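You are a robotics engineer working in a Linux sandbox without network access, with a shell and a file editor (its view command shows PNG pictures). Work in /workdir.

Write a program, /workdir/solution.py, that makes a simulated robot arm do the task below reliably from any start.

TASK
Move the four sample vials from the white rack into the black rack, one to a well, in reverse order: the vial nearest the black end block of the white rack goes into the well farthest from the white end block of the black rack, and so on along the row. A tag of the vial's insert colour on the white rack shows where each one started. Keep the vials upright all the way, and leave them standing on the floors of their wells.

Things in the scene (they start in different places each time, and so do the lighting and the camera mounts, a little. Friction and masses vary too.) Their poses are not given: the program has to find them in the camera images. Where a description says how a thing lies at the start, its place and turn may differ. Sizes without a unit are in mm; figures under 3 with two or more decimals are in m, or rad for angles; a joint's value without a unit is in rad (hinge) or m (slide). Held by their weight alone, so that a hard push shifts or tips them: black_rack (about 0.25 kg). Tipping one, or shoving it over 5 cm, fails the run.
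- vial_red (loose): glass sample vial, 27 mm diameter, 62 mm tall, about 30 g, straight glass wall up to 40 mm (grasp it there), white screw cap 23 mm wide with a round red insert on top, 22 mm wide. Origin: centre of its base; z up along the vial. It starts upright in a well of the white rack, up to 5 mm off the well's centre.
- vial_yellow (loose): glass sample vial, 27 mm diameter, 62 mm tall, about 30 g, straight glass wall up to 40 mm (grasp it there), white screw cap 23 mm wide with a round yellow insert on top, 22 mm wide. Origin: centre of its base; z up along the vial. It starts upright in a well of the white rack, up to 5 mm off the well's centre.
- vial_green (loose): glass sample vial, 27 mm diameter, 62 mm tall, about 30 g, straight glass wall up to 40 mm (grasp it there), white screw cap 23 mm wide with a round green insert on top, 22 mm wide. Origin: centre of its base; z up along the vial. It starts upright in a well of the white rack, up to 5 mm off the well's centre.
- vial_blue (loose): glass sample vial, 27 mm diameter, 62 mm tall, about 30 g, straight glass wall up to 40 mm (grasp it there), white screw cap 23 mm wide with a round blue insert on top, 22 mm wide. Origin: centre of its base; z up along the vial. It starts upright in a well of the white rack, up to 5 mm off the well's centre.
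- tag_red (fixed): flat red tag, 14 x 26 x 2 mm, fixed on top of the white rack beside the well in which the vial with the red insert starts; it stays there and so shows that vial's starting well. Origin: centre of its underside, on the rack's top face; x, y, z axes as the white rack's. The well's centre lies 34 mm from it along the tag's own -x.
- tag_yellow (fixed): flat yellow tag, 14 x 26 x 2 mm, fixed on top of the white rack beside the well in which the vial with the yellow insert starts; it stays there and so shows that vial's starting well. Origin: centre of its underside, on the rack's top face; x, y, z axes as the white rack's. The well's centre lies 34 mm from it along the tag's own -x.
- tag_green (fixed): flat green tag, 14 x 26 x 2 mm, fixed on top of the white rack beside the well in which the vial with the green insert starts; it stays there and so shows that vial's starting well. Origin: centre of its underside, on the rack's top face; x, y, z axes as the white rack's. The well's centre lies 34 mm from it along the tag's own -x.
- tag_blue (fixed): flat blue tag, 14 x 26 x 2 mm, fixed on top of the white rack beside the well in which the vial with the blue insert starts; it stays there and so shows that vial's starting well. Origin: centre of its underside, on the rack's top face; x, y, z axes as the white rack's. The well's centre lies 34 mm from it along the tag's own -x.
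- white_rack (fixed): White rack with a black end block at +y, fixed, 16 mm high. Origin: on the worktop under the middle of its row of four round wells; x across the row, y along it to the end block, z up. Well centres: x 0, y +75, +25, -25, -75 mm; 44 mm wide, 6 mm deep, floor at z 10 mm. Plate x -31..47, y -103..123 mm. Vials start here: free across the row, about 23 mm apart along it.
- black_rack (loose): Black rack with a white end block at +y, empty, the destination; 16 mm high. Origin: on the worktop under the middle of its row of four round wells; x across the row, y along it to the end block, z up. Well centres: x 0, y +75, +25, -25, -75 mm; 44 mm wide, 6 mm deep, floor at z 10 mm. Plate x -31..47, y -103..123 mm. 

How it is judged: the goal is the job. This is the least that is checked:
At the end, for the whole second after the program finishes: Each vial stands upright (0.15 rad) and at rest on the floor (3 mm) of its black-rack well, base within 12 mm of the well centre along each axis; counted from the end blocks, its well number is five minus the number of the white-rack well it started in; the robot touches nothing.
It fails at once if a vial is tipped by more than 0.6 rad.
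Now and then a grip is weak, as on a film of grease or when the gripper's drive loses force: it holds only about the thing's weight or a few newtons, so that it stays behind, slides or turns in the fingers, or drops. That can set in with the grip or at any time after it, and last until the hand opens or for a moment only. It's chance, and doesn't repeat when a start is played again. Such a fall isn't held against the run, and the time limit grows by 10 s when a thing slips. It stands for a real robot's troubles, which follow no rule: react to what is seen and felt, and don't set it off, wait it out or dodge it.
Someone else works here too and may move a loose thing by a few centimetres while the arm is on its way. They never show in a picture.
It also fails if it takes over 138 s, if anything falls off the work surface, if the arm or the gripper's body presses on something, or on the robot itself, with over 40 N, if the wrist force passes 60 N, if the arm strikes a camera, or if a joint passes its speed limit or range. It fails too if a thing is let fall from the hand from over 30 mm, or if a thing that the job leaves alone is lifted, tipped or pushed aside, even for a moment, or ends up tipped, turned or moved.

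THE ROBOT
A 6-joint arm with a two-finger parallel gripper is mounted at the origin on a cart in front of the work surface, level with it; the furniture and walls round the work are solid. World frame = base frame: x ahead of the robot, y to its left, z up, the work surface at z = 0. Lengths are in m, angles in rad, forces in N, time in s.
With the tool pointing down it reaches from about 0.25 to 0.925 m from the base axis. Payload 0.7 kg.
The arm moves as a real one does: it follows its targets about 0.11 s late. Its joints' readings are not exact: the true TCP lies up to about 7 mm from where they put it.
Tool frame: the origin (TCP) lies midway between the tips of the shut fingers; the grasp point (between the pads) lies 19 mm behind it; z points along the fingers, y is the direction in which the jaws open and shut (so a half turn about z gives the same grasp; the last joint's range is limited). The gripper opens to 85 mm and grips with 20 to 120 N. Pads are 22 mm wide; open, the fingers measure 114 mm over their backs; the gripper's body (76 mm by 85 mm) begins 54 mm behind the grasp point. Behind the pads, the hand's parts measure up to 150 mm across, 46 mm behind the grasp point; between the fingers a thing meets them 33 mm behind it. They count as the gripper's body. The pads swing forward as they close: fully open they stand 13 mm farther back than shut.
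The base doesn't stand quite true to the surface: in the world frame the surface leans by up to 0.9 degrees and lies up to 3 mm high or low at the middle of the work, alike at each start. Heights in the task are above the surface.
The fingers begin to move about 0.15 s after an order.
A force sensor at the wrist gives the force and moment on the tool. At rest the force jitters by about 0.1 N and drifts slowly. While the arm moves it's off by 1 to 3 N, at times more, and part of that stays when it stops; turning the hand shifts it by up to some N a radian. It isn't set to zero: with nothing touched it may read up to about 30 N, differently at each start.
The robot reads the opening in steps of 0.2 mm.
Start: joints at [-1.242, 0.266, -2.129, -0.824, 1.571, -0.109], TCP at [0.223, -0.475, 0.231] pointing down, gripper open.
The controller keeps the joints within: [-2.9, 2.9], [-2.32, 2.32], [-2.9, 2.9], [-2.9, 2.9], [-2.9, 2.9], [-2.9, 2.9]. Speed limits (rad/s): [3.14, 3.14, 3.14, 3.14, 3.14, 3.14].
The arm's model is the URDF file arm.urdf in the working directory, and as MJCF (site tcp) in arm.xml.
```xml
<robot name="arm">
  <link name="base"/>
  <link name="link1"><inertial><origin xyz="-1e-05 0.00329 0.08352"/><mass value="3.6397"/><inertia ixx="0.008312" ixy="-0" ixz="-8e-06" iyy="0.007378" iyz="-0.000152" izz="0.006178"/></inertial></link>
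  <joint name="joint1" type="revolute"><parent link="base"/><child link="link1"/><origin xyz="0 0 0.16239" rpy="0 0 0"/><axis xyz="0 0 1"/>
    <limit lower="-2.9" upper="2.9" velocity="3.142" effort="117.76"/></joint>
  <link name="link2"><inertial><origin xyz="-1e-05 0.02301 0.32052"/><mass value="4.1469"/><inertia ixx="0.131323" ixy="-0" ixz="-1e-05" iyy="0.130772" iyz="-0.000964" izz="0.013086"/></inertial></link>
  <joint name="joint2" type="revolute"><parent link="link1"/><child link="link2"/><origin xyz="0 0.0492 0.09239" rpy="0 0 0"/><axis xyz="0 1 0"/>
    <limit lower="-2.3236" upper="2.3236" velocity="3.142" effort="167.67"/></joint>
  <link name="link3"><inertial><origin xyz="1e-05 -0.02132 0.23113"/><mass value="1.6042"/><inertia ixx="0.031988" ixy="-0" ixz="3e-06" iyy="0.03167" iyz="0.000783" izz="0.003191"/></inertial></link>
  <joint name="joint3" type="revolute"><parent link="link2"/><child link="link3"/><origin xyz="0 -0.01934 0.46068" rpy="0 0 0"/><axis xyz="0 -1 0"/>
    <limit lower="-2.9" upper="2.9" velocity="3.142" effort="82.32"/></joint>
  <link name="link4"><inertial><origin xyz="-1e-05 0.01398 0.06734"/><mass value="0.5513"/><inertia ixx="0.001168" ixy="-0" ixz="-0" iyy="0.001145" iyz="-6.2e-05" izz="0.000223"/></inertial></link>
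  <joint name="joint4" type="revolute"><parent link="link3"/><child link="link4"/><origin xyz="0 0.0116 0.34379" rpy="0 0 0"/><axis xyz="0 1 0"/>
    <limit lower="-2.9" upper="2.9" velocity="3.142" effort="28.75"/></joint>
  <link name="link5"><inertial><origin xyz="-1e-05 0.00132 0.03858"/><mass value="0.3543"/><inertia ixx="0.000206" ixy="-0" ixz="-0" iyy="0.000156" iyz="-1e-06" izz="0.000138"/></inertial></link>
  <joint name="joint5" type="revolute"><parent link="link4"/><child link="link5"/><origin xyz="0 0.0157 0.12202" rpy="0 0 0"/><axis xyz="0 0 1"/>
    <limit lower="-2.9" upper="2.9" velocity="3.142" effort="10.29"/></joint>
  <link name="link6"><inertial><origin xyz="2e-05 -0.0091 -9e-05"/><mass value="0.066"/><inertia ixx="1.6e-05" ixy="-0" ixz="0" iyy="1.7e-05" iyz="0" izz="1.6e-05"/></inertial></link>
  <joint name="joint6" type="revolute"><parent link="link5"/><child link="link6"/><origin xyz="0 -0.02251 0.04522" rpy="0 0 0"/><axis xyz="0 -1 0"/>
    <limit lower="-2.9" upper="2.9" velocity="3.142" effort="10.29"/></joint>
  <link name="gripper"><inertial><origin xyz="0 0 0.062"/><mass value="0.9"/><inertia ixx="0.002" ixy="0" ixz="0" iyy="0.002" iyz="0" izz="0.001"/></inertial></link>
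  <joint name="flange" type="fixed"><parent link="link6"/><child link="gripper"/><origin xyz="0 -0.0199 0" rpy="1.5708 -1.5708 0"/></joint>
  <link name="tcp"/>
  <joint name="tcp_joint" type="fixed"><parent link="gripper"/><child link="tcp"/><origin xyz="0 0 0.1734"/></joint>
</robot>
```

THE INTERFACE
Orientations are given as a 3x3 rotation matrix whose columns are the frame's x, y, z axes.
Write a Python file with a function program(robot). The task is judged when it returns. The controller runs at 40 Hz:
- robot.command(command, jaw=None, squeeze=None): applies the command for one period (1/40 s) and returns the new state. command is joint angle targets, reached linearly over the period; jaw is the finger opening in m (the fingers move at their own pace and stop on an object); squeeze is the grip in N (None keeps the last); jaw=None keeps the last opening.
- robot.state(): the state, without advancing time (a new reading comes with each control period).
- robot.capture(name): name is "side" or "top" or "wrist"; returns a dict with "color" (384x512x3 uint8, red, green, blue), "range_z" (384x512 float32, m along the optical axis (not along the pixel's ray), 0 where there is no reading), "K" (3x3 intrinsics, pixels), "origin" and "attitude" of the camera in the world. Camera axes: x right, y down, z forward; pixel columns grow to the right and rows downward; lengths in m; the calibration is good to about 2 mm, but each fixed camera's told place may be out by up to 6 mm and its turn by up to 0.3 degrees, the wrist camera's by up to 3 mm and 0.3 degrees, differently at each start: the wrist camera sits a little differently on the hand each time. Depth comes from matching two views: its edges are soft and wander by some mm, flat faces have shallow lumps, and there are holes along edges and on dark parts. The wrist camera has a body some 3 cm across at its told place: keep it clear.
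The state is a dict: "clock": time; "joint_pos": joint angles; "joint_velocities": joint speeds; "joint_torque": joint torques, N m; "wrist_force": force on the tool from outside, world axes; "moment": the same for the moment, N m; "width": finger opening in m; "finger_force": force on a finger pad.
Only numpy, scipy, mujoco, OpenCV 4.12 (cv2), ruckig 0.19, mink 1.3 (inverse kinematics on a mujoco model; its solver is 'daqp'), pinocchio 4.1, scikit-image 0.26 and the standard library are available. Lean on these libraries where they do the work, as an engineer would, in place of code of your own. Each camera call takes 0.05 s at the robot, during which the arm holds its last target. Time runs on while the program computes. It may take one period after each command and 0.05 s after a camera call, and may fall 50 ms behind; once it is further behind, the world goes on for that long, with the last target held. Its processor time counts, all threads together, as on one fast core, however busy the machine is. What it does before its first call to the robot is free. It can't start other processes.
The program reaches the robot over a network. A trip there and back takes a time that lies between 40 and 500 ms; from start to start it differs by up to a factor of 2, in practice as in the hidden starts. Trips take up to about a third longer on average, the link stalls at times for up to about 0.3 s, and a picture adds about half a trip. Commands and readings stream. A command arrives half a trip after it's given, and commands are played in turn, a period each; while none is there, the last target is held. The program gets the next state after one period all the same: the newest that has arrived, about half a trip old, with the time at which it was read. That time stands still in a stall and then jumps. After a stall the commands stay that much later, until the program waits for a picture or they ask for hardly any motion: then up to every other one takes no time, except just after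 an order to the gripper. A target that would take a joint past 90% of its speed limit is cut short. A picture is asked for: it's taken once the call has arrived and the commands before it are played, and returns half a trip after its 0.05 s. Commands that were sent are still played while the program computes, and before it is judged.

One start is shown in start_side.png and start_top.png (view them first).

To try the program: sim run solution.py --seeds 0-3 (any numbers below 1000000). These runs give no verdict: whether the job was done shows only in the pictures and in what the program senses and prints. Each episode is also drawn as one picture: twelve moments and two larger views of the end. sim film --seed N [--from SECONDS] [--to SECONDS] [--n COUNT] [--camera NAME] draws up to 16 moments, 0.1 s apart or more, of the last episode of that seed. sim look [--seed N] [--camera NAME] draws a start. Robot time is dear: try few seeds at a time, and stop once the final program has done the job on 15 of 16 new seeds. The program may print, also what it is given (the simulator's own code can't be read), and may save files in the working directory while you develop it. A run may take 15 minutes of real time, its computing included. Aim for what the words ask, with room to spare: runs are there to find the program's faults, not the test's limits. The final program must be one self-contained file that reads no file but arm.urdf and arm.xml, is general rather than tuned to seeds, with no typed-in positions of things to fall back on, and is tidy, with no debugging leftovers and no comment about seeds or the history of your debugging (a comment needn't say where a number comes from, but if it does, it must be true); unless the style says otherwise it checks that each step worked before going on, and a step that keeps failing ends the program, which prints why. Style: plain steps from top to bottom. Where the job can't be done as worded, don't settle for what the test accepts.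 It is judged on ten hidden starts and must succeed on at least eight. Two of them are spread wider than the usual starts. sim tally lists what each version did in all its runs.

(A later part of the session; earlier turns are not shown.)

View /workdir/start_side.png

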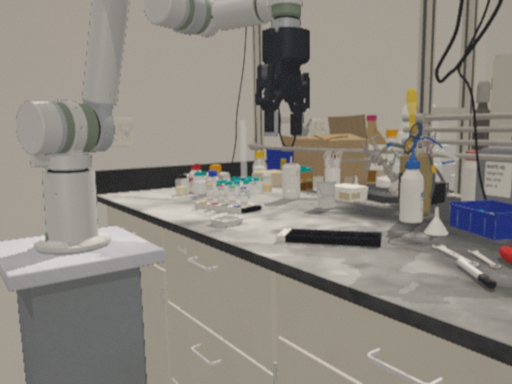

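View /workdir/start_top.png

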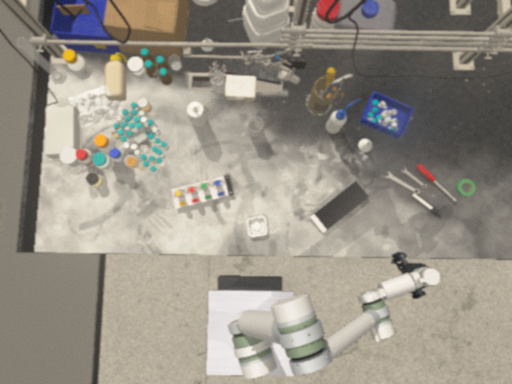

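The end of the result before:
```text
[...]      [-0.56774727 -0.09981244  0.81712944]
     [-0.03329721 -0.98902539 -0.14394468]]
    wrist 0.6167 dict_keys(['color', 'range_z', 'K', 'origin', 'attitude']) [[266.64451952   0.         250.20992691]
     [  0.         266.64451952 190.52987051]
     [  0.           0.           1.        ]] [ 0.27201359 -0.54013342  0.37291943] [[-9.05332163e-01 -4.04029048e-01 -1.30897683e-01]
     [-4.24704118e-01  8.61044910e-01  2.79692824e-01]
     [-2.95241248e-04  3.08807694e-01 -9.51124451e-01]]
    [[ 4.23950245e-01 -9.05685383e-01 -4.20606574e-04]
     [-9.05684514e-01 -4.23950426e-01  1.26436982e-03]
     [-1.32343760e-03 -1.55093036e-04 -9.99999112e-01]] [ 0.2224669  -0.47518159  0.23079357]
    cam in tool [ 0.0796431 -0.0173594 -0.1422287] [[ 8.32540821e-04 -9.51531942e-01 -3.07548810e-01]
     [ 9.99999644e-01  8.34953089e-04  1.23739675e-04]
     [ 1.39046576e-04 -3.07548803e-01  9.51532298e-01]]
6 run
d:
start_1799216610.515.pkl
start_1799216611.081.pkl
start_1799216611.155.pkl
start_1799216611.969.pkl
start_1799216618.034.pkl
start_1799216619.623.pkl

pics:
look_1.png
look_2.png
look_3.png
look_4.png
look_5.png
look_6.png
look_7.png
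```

```bash
cd /workdir; cat > v1.py <<'E'
import pickle,glob,numpy as np,cv2
def cloud(c):
    h,w=c['range_z'].shape; u,v=np.meshgrid(np.arange(w),np.arange(h)); K=c['K']; z=c['range_z']
    P=np.dstack([(u-K[0,2])/K[0,0]*z,(v-K[1,2])/K[1,1]*z,z])@c['attitude'].T+c['origin']
    return P,z>0
rows=[]
for f in sorted(glob.glob('d/start*'))[:3]:
    c=pickle.load(open(f,'rb'))['top']; P,ok=cloud(c)
    hm=cv2.applyColorMap(np.clip((P[...,2]+.02)/.2*255,0,255).astype(np.uint8),cv2.COLORMAP_TURBO); hm[~ok]=0
    rows.append(np.hstack([cv2.resize(x[40:270,100:420],None,fx=2.4,fy=2.4,interpolation=cv2.INTER_NEAREST) for x in (c['color'][...,::-1],hm)]))
cv2.imwrite('/tmp/m.png',np.vstack(rows))
# height grid
c=pickle.load(open(sorted(glob.glob('d/start*'))[0],'rb'))['top']; P,ok=cloud(c); P=P[ok]
ys=np.arange(.7,-.71,-.05)
print('    ',' '.join(f'{y*100:4.0f}' for y in ys))
for x in np.arange(1.0,.25,-.05):
    print(f'{x:.2f}',' '.join(f'{1000*np.max(P[(abs(P[:,0]-x)<.025)&(abs(P[:,1]-y)<.025),2],initial=-.099):4.0f}' for y in ys))
E
python v1.py
```

View /tmp/m.png

```text
       70   65   60   55   50   45   40   35   30   25   20   15   10    5   -0   -5  -10  -15  -20  -25  -30  -35  -40  -45  -50  -55  -60  -65  -70
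1.00  166  168   45   85   85   87  106  102   44  153  106  122  117  179  203  175  198  296  237   18  202   42   68   11   15   13   14   10   12
0.95  110  132   30   89   88   86   95  102   85   20   52  147  144   66   63   37  136  100   30  159  151  152   14   12   13   12   14    7    6
0.90   25   39   46   86   91   35   39   27   23   27   26  146   99   69   66   18   17   14  107  330  226  120   37   50   54   59   31   13   11
0.85   65   51   53   76   64   80   88   26   19  105  125   45   26   63   69   39   19   15  143  357  258  116   34   46   40   56   56   35    9
0.80   81   77   50   51   75   74   79   55   23  126  148  127   28   63   66   48   15   14   22  151  183  154   41   54   56   48   45   19   10
0.75   90   83   48   46   77   75   76   70   19   26  133   21   27   23   17   18   16   17   11    9  170  144   47   42   53   59   47   20   13
0.70   87   84   99  131  115   70   76   75   72   20   24   21   21   26   23   17   21   24   15   14   17   14   39   38   13   13   17   17   12
0.65   89  126  137  124  114   78   79   77   31   23   31   28   23   24   28   16   24   21   16   18   20   16   17   12   12   13   15   28   11
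0.60   86  118  134  107   84   56   77   72   22   33   34   36   22   23   19   18   18   20   23   22   21   49   28   19   17   16   18   33   29
0.55   32   51  100   97   24   30   28   29   24   34   32   31   18   15   15   18   20   17   29   62   75   80   41   24   21   17   18   17   24
0.50   22   23   24   26   26   34   27   22   38   40   37   20   23   22   18   17   18   27   82   85   76   39   23   21   18   20   20   23   13
0.45   27   19   25   23   25   23   21   27   33   42   36   22   22   23   21   19   19   19   52   50   17   17   16   20   18   23   17   15   23
0.40   28   29   23   26   25   31   25   28   18   24   27   24   24   29   31   18   19   21   19   20   22   21   19   27   23   17   16   21   15
0.35   27   26   23   23   29   23   21   22   15   22   25   20   19   25   26   27   21   23   21   16   22   20   22   23   18   17   13   17   16
0.30   28   31   27   25   23   21   22   27   23   20   27   22   23   21   23   20   25   19   19   19   17   21   17  361  296   90   34   14   19
```

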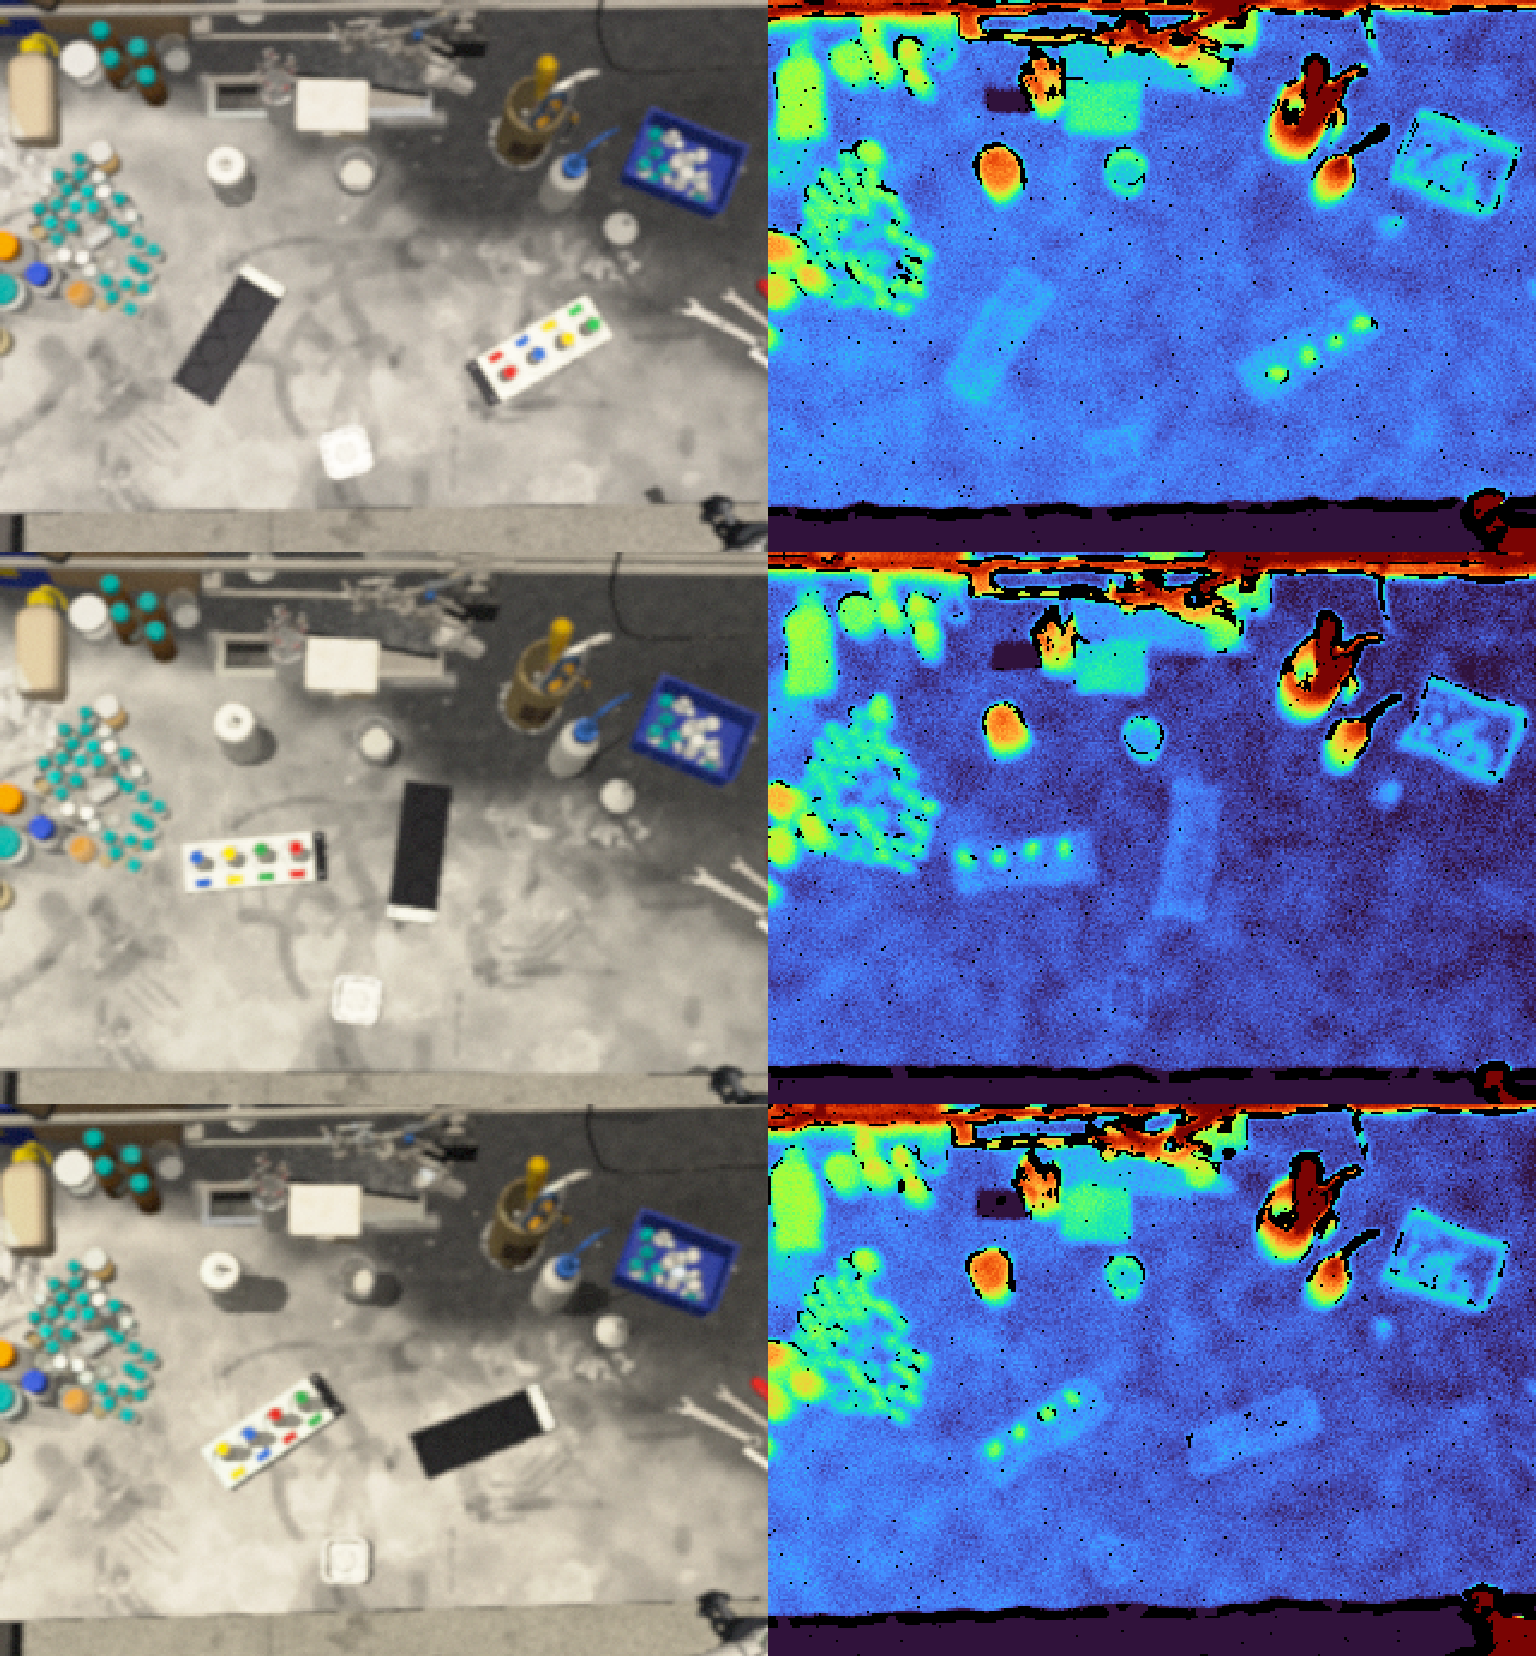

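View /tmp/m.png

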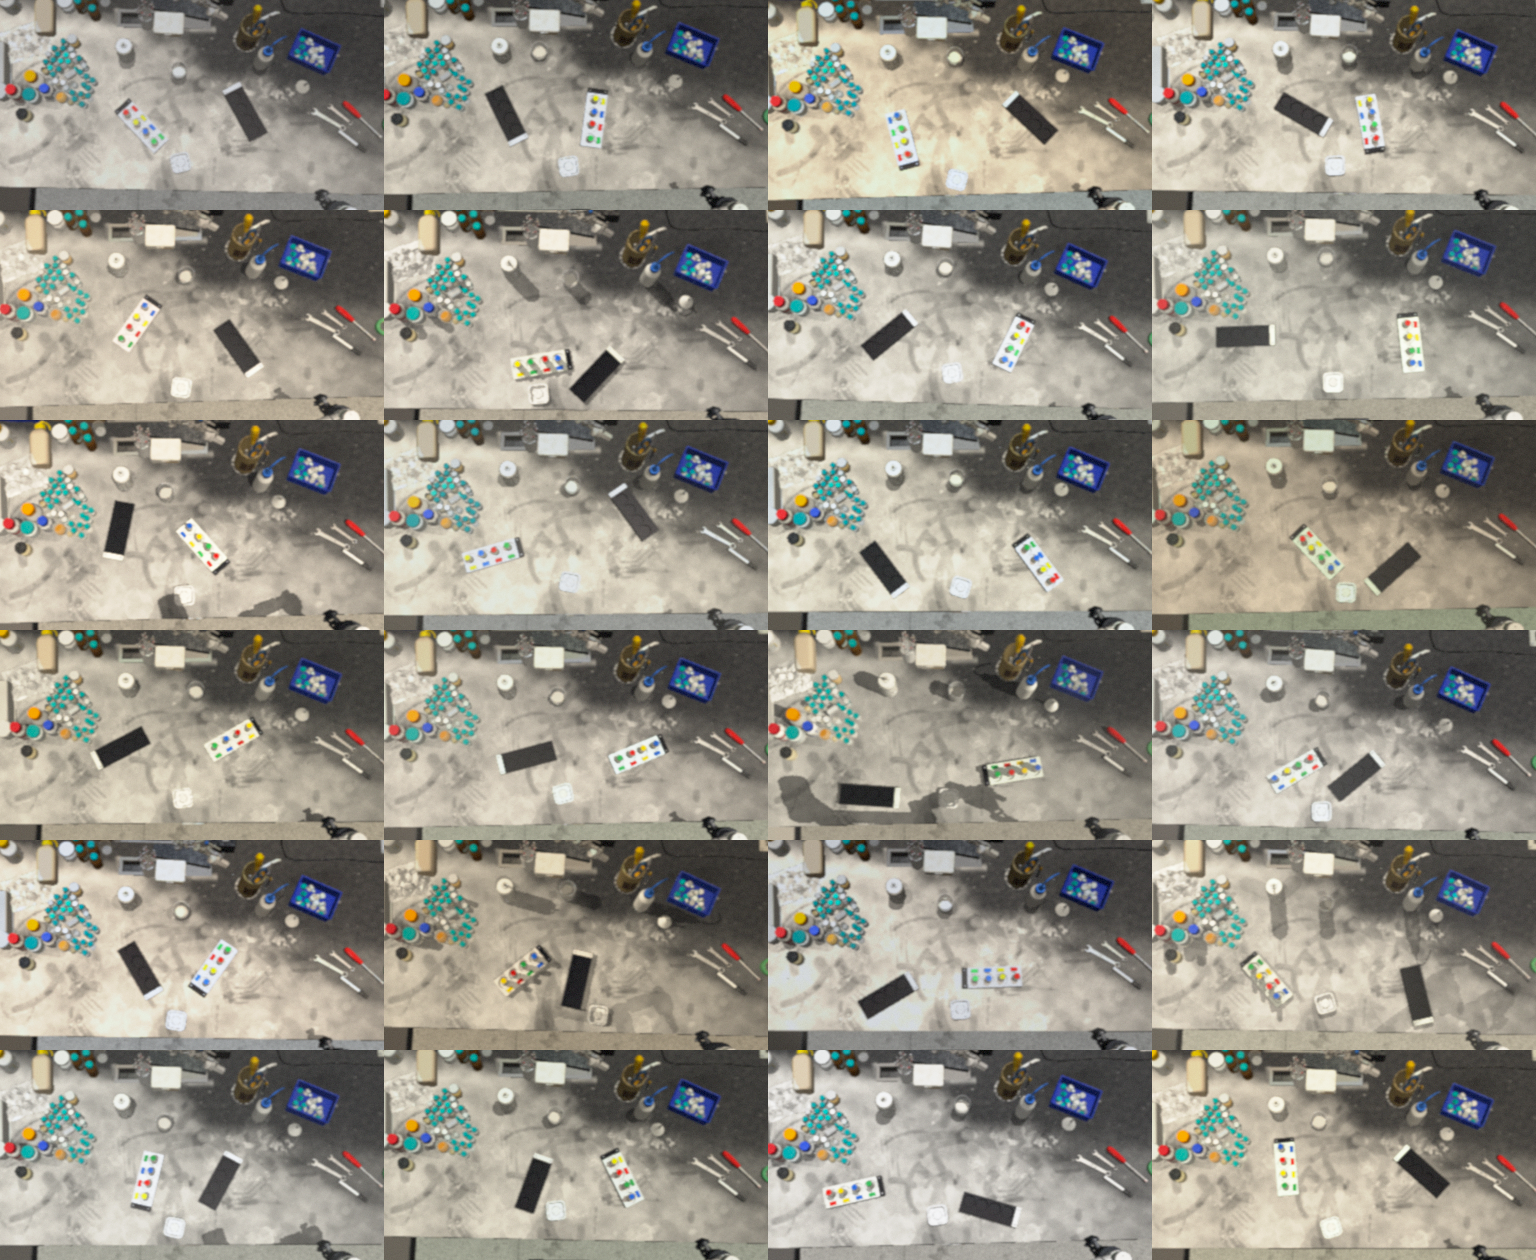

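```bash
cd /workdir; cat > co.py <<'E'
import numpy as np, cv2
from scipy.spatial.transform import Rotation
WELL_Y=np.array([.075,.025,-.025,-.075])
def rot2(a): return np.array([[np.cos(a),-np.sin(a)],[np.sin(a),np.cos(a)]])
def project(shot,P):
    c=(P-shot['origin'])@shot['attitude']; K=shot['K']
    return c[...,:2]/c[...,2:]*K[0,0]+K[:2,2]
def coarse(shot):
    cell=.004
    xs=np.arange(.15,.95,cell); ys=np.arange(-.7,.7,cell)
    X,Y=np.meshgrid(xs,ys,indexing='ij')
    uv=project(shot,np.dstack([X,Y,np.full_like(X,.016)])).astype(np.float32)
    img=cv2.remap(shot['color'],uv[...,0],uv[...,1],cv2.INTER_LINEAR).astype(np.float32)
    light=np.log(img.max(2)+10)
    n=36; g=np.arange(-n,n+1)*cell
    G=np.dstack(np.meshgrid(g,g,indexing='ij'))
    best={'white':(-9,),'black':(-9,)}
    chroma=(img.max(2)-img.min(2))/(img.max(2)+10)
    for yaw in np.radians(np.arange(0,360,5)):
        x,y=np.moveaxis(G@rot2(yaw),2,0)
        def mean(im,mask): return cv2.filter2D(im,-1,(mask/mask.sum()).astype(np.float32))
        def box(x0,x1,y0,y1): return (x>x0)&(x<x1)&(y>y0)&(y<y1)
        block=mean(light,box(-.027,.043,.107,.119))
        near=mean(light,box(-.027,.043,.087,.099))
        plate=mean(light,box(-.027,.043,-.099,.099))
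        sides=[mean(light,m) for m in (box(-.045,-.035,-.1,.1),box(.051,.061,-.1,.1),box(-.027,.043,-.117,-.107))]
        sb=np.minimum.reduce([s-plate for s in sides]+[block-near])+.3*(block-plate)
        tags=[mean(chroma,box(.029,.039,w-.011,w+.011)) for w in WELL_Y]
        gaps=mean(chroma,box(.029,.039,-.1,.1)&(abs((y+.025)%.05-.025)<.006))
        sw=np.minimum(np.minimum.reduce(tags)-gaps,.3*(near-block))+.1*(near-block)
        for k,s in (('black',sb),('white',sw)):
            i,j=np.unravel_index(s.argmax(),s.shape)
            if s[i,j]>best[k][0]: best[k]=(s[i,j],xs[i],ys[j],yaw)
    return best
if __name__=='__main__':
    import pickle,glob,time
    c=pickle.load(open(sorted(glob.glob('d/start*'))[0],'rb'))['top']; ims=[]
    for i in list(range(1,7))+list(range(8,32)):
        im=cv2.imread(f'pics/look_{i}.png'); c['color']=im[...,::-1].copy(); t=time.process_time(); b=coarse(c)
        print(i,round(time.process_time()-t,2),{k:np.round(v,2).tolist() for k,v in b.items()})
        for k,(s,x,y,a) in b.items():
            p=np.array([[-.031,.123],[-.031,-.103],[.047,-.103],[.047,.123]])@rot2(a).T+[x,y]
            cv2.polylines(im,[project(c,np.c_[p,[.016]*4]).round().astype(np.int32)],False,(0,0,255) if k=='white' else (0,255,0))
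        ims.append(im[70:270,110:420])
    cv2.imwrite('/tmp/m.png',np.vstack([np.hstack(ims[i:i+5]) for i in range(0,30,5)]))
E
python co.py
```

View /tmp/m.png

```text
1 12.49 {'white': [0.4, 0.61, 0.18, 3.23], 'black': [1.3, 0.62, -0.1, 1.57]}
2 12.34 {'white': [0.43, 0.47, -0.32, 2.79], 'black': [1.86, 0.54, 0.27, 5.67]}
3 12.34 {'white': [0.41, 0.57, 0.16, 3.75], 'black': [1.88, 0.57, -0.18, 3.49]}
4 12.56 {'white': [0.37, 0.52, -0.29, 0.52], 'black': [1.18, 0.55, 0.23, 4.19]}
5 13.05 {'white': [0.42, 0.5, 0.33, 3.67], 'black': [1.62, 0.49, -0.26, 4.28]}
6 15.09 {'white': [0.39, 0.53, -0.22, 4.97], 'black': [1.46, 0.57, 0.14, 3.4]}
8 14.93 {'white': [0.29, 0.52, 0.16, 5.41], 'black': [1.08, 0.57, -0.24, 5.15]}
9 14.55 {'white': [0.43, 0.55, -0.1, 4.54], 'black': [1.44, 0.59, 0.23, 2.01]}
10 14.75 {'white': [0.37, 0.49, 0.18, 1.83], 'black': [1.45, 0.55, -0.31, 5.5]}
11 14.84 {'white': [0.39, 0.55, -0.14, 1.75], 'black': [1.37, 0.59, 0.12, 2.62]}
12 14.17 {'white': [0.32, 0.58, 0.18, 4.1], 'black': [1.28, 0.49, -0.22, 2.18]}
13 14.84 {'white': [0.4, 0.43, 0.1, 3.32], 'black': [1.65, 0.38, -0.11, 3.93]}
14 14.88 {'white': [0.39, 0.5, -0.24, 4.28], 'black': [1.55, 0.54, 0.24, 3.84]}
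15 15.11 {'white': [0.36, 0.49, -0.29, 4.8], 'black': [1.14, 0.54, 0.35, 3.14]}
16 15.54 {'white': [0.43, 0.54, -0.08, 2.27], 'black': [1.75, 0.6, 0.23, 1.4]}
17 15.13 {'white': [0.27, 0.5, 0.29, 3.4], 'black': [0.76, 0.65, -0.26, 5.32]}
18 15.34 {'white': [0.4, 0.45, -0.33, 5.32], 'black': [1.61, 0.46, 0.25, 2.18]}
19 14.44 {'white': [0.3, 0.5, 0.06, 5.41], 'black': [1.17, 0.44, -0.24, 0.7]}
20 15.29 {'white': [0.46, 0.59, -0.19, 3.67], 'black': [1.75, 0.56, 0.22, 0.44]}
21 15.92 {'white': [0.42, 0.54, -0.27, 3.49], 'black': [1.18, 0.52, 0.14, 0.26]}
22 14.91 {'white': [0.35, 0.46, -0.25, 0.17], 'black': [1.58, 0.39, 0.32, 3.05]}
23 14.96 {'white': [0.33, 0.48, 0.15, 3.67], 'black': [1.21, 0.45, -0.07, 3.84]}
24 15.55 {'white': [0.38, 0.52, -0.13, 0.96], 'black': [1.52, 0.53, 0.16, 2.09]}
25 15.67 {'white': [0.35, 0.51, 0.18, 3.84], 'black': [1.62, 0.47, -0.04, 4.45]}
26 15.55 {'white': [0.29, 0.48, -0.17, 0.0], 'black': [1.61, 0.41, 0.24, 0.52]}
27 15.8 {'white': [0.32, 0.47, 0.26, 5.41], 'black': [1.22, 0.43, -0.32, 1.75]}
28 15.6 {'white': [0.34, 0.52, 0.12, 1.31], 'black': [1.18, 0.51, -0.14, 4.19]}
29 14.8 {'white': [0.44, 0.51, -0.21, 5.15], 'black': [1.76, 0.49, 0.14, 4.36]}
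30 15.1 {'white': [0.41, 0.48, 0.38, 3.32], 'black': [1.33, 0.41, -0.14, 2.88]}
31 15.07 {'white': [0.39, 0.56, 0.19, 4.8], 'black': [1.52, 0.53, -0.34, 5.5]}
```

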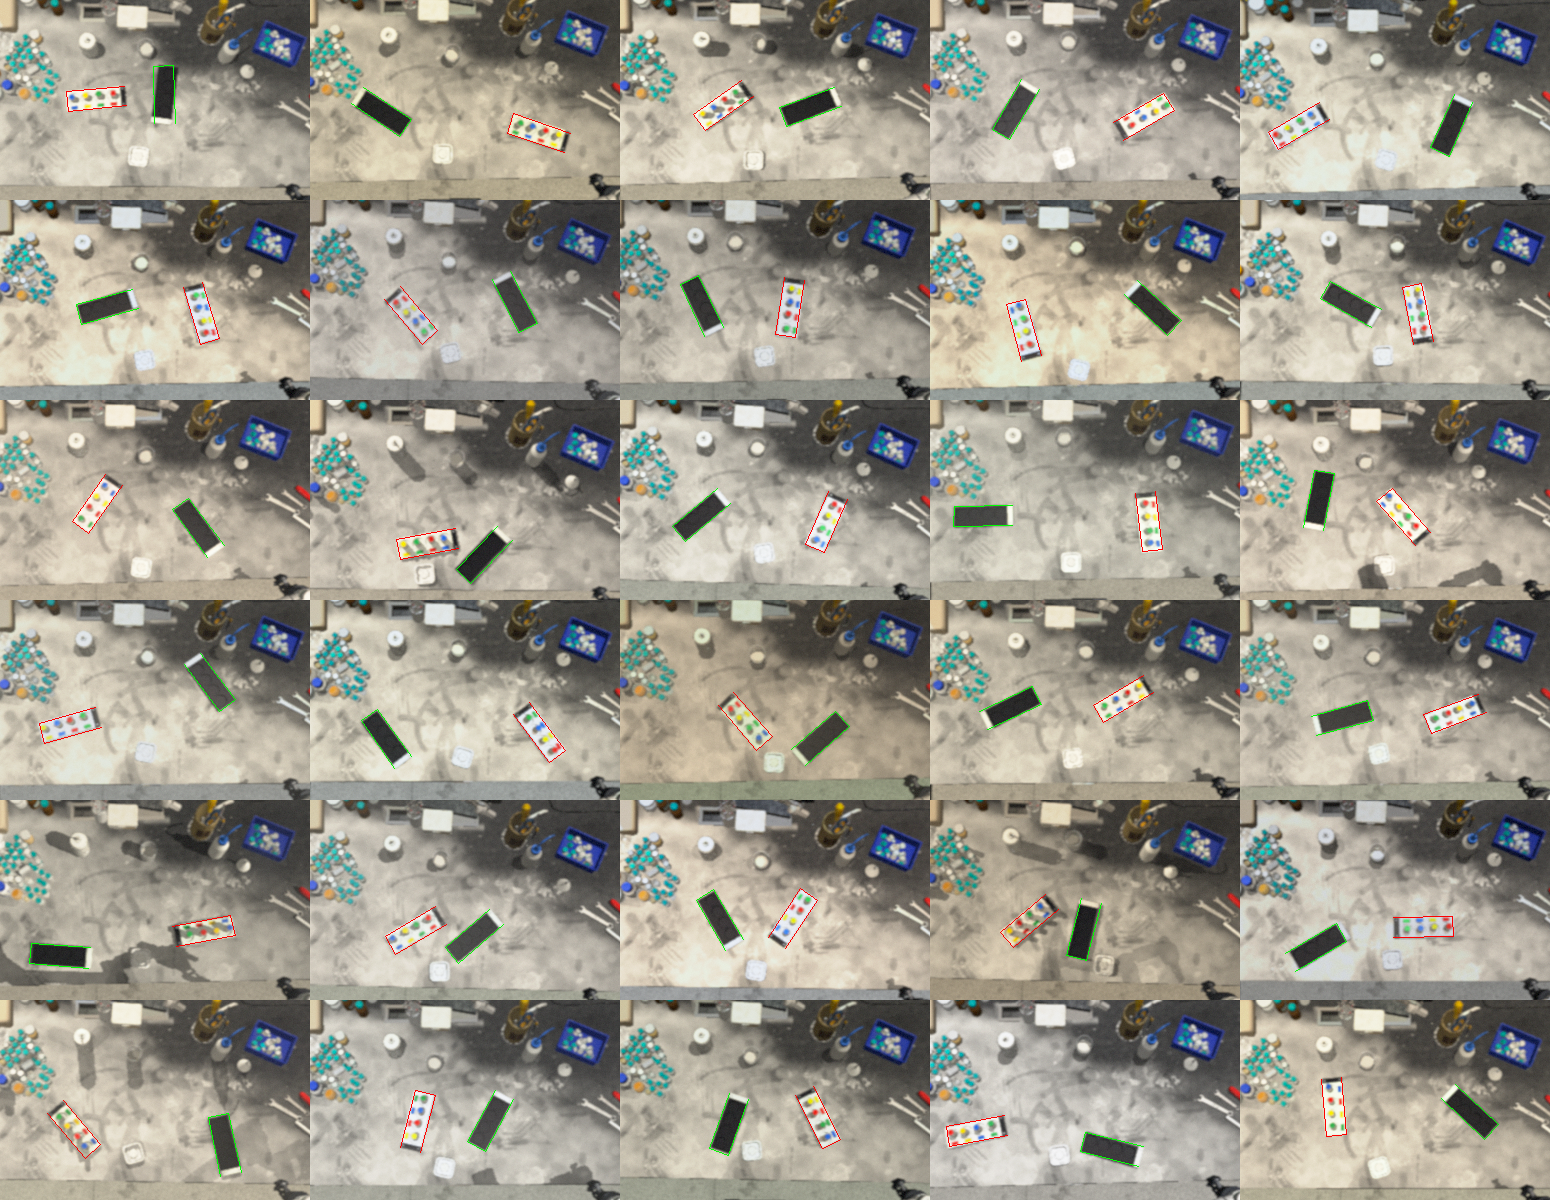

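```bash
cd /workdir; cat > base.py <<'E'
import cv2
import mink
import mujoco
import numpy as np
import ruckig
from scipy.spatial.transform import Rotation
cv2.setNumThreads(1)
DT=1/40
WELL_Y=np.array([.075,.025,-.025,-.075])
def rot2(a): return np.array([[np.cos(a),-np.sin(a)],[np.sin(a),np.cos(a)]])
def wrap(a): return (a+np.pi)%(2*np.pi)-np.pi
def project(shot,P):
    c=(P-shot['origin'])@shot['attitude']; K=shot['K']
    return c[...,:2]/c[...,2:]*K[0,0]+K[:2,2]
def cloud(c):
    h,w=c['range_z'].shape; u,v=np.meshgrid(np.arange(w),np.arange(h)); K=c['K']; z=c['range_z']
    P=np.dstack([(u-K[0,2])/K[0,0]*z,(v-K[1,2])/K[1,1]*z,z])@c['attitude'].T+c['origin']
    return P,z>0
def coarse(shot):
    cell=.004; n=150; centre=np.array([.5,0])
    g=np.arange(-n,n+1)*cell
    G=np.dstack(np.meshgrid(g,g,indexing='ij'))
    uv=project(shot,np.dstack([G+centre,np.full(G.shape[:2],.016)])).astype(np.float32)
    img=cv2.remap(shot['color'],uv[...,0],uv[...,1],cv2.INTER_LINEAR).astype(np.float32)
    hi,lo=img.max(2),img.min(2)
    maps=[np.log(hi+10),(hi-lo)/(hi+10),(abs(G[...,0]-.03)<.26).astype(np.float32)]
    best={'white':(-9,),'black':(-9,)}
    for yaw in np.radians(np.arange(0,360,5)):
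        M=cv2.getRotationMatrix2D((n,n),-np.degrees(yaw),1)
        light,chroma,ok=[cv2.warpAffine(m,M,(2*n+1,2*n+1)) for m in maps]
        def mean(im,x,y,w,l):
            b=cv2.blur(im,(round(l/cell)|1,round(w/cell)|1))
            return np.roll(b,(-round(x/cell),-round(y/cell)),(0,1))
        block=mean(light,.008,.113,.068,.012); near=mean(light,.008,.092,.068,.012); plate=mean(light,.008,0,.068,.196)
        sides=[mean(light,-.04,0,.012,.196),mean(light,.056,0,.012,.196),mean(light,.008,-.112,.068,.012)]
        sb=np.minimum.reduce([s-plate for s in sides]+[block-near])+.3*(block-plate)
        tags=[mean(chroma,.034,w,.012,.02) for w in WELL_Y]
        gaps=sum(mean(chroma,.034,w,.012,.012) for w in (-.05,0,.05))/3
        sw=np.minimum(np.minimum.reduce(tags)-gaps,.3*(near-block))+.1*(near-block)
        for k,s in (('black',sb),('white',sw)):
            s=s*(ok>.5)
            i,j=np.unravel_index(s.argmax(),s.shape)
            if s[i,j]>best[k][0]: best[k]=(s[i,j],*(centre+rot2(yaw)@G[i,j]),yaw)
    return best
def down(yaw):
    c,s=np.cos(yaw),np.sin(yaw); return np.array([[c,s,0],[s,-c,0],[0,0,-1.]])
class Arm:
    def __init__(s,robot):
        s.robot=robot; s.cfg=mink.Configuration(mujoco.MjModel.from_xml_path('arm.xml'))
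        s.task=mink.FrameTask('tcp','site',1.,.3)
        s.state=robot.state(); s.q=s.state['joint_pos'].copy(); s.cfg.update(s.q)
        T=s.cfg.get_transform_frame_to_world('tcp','site'); s.p=T.translation().copy(); R=T.rotation().as_matrix(); s.yaw=np.arctan2(R[1,0],R[0,0]); s.log=[]
    def ik(s,p,R):
        s.task.set_target(mink.SE3.from_rotation_and_translation(mink.SO3.from_matrix(R),p))
        for _ in range(2): s.cfg.integrate_inplace(mink.solve_ik(s.cfg,[s.task],1.,'daqp',1e-9),1.)
        return s.cfg.q
    def step(s,**k):
        s.state=s.robot.command(s.q,**k); s.log.append((s.p.copy(),s.state))
    def hold(s,t,**k):
        for _ in range(round(t/DT)): s.step(**k)
    def move(s,p,yaw,v=.3):
        p0,y0=s.p,s.yaw; p=np.array(p); L=max(np.linalg.norm(p-p0),abs(yaw-y0)*.2,1e-5)
        i=ruckig.InputParameter(1); i.current_position=[0]; i.target_position=[L]; i.max_velocity=[v]; i.max_acceleration=[.8]; i.max_jerk=[5]
        tr=ruckig.Trajectory(1); ruckig.Ruckig(1).calculate(i,tr)
        for t in np.arange(DT,tr.duration+DT,DT):
            f=tr.at_time(min(t,tr.duration))[0][0]/L; s.p=p0+f*(p-p0); s.yaw=y0+f*(yaw-y0); s.q=s.ik(s.p,down(s.yaw)); s.step()
E
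cat > probe_tail.py <<'E'
import pickle,time
def program(robot):
    a=Arm(robot); shots=[]
    def snap(n,cam='wrist'):
        a.hold(.3); c=robot.capture(cam); c.update(name=n,state=robot.state(),p=a.p.copy(),yaw=a.yaw); shots.append(c); return c
    b=coarse(snap('top','top')); print(b,robot.state()['clock'])
    for k in ('black','white'):
        _,x,y,ry=b[k]; az=np.arctan2(y,x)
        yaw=az+wrap(2*(ry+np.pi/2-az))/2; ex=np.array([np.cos(yaw),np.sin(yaw)])
        c=np.array([x,y])+rot2(ry)@[.008,.01]
        a.move([*(c-.04*ex),.18],yaw); snap(k+'_look')
        for w in (0,3):
            p=np.array([x,y])+rot2(ry)@[0,WELL_Y[w]]
            a.move([*p,.11],yaw); c=snap(k+f'_hover{w}')
    P,ok=cloud(c); hsv=cv2.cvtColor(c['color'],cv2.COLOR_RGB2HSV)
    m=ok&(hsv[...,1]>110)&(hsv[...,2]>60)&(P[...,2]>.055)&(P[...,2]<.09)&(np.linalg.norm(P[...,:2]-p,axis=2)<.028)
    top=np.median(P[m],0); print(top,p,m.sum())
    a.hold(.6,jaw=.055); a.move(top+[0,0,.015],yaw); snap('pre')
    a.move(top+[0,0,-.044],yaw,.08); snap('low')
    a.hold(1.,jaw=0.,squeeze=30); snap('grip'); g=a.p.copy()
    a.move(g+[0,0,.08],yaw,.1); snap('lift')
    a.move(g+[0,0,.005],yaw,.1); a.hold(.4); f0=a.state['wrist_force'][2]
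    for i in range(60):
        a.p=a.p-[0,0,.006*DT]; a.q=a.ik(a.p,down(yaw)); a.step()
        if a.state['wrist_force'][2]-f0>3: break
    snap('set'); a.hold(.8,jaw=.055); a.move(g+[0,0,.08],yaw,.1); snap('end')
    pickle.dump((shots,a.log,b),open(f'd/p2_{b["white"][1]:.2f}.pkl','wb'))
E
cat base.py probe_tail.py > probe.py; python -c "
from base import *
import pickle,glob,time
for f in sorted(glob.glob('d/start*')):
    c=pickle.load(open(f,'rb'))['top'];t=time.process_time();print({k:np.round(v,3).tolist() for k,v in coarse(c).items()},time.process_time()-t)
"
```

```text
{'white': [0.589, 0.613, 0.496, 0.087], 'black': [1.166, 0.557, 0.228, 4.102]} 0.5680549869999998
{'white': [0.622, 0.621, 0.5, 0.087], 'black': [1.293, 0.644, -0.08, 1.571]} 0.5553267310000001
{'white': [0.665, 0.625, 0.501, 0.087], 'black': [1.888, 0.568, -0.175, 3.491]} 0.5487057470000001
{'white': [0.591, 0.697, 0.498, 0.175], 'black': [1.858, 0.523, 0.262, 5.672]} 0.6095054630000001
{'white': [0.616, 0.609, 0.499, 0.087], 'black': [1.611, 0.502, -0.261, 4.276]} 0.6362963559999999
{'white': [0.627, 0.617, 0.496, 0.087], 'black': [1.433, 0.586, 0.143, 3.403]} 0.6544210130000003
```

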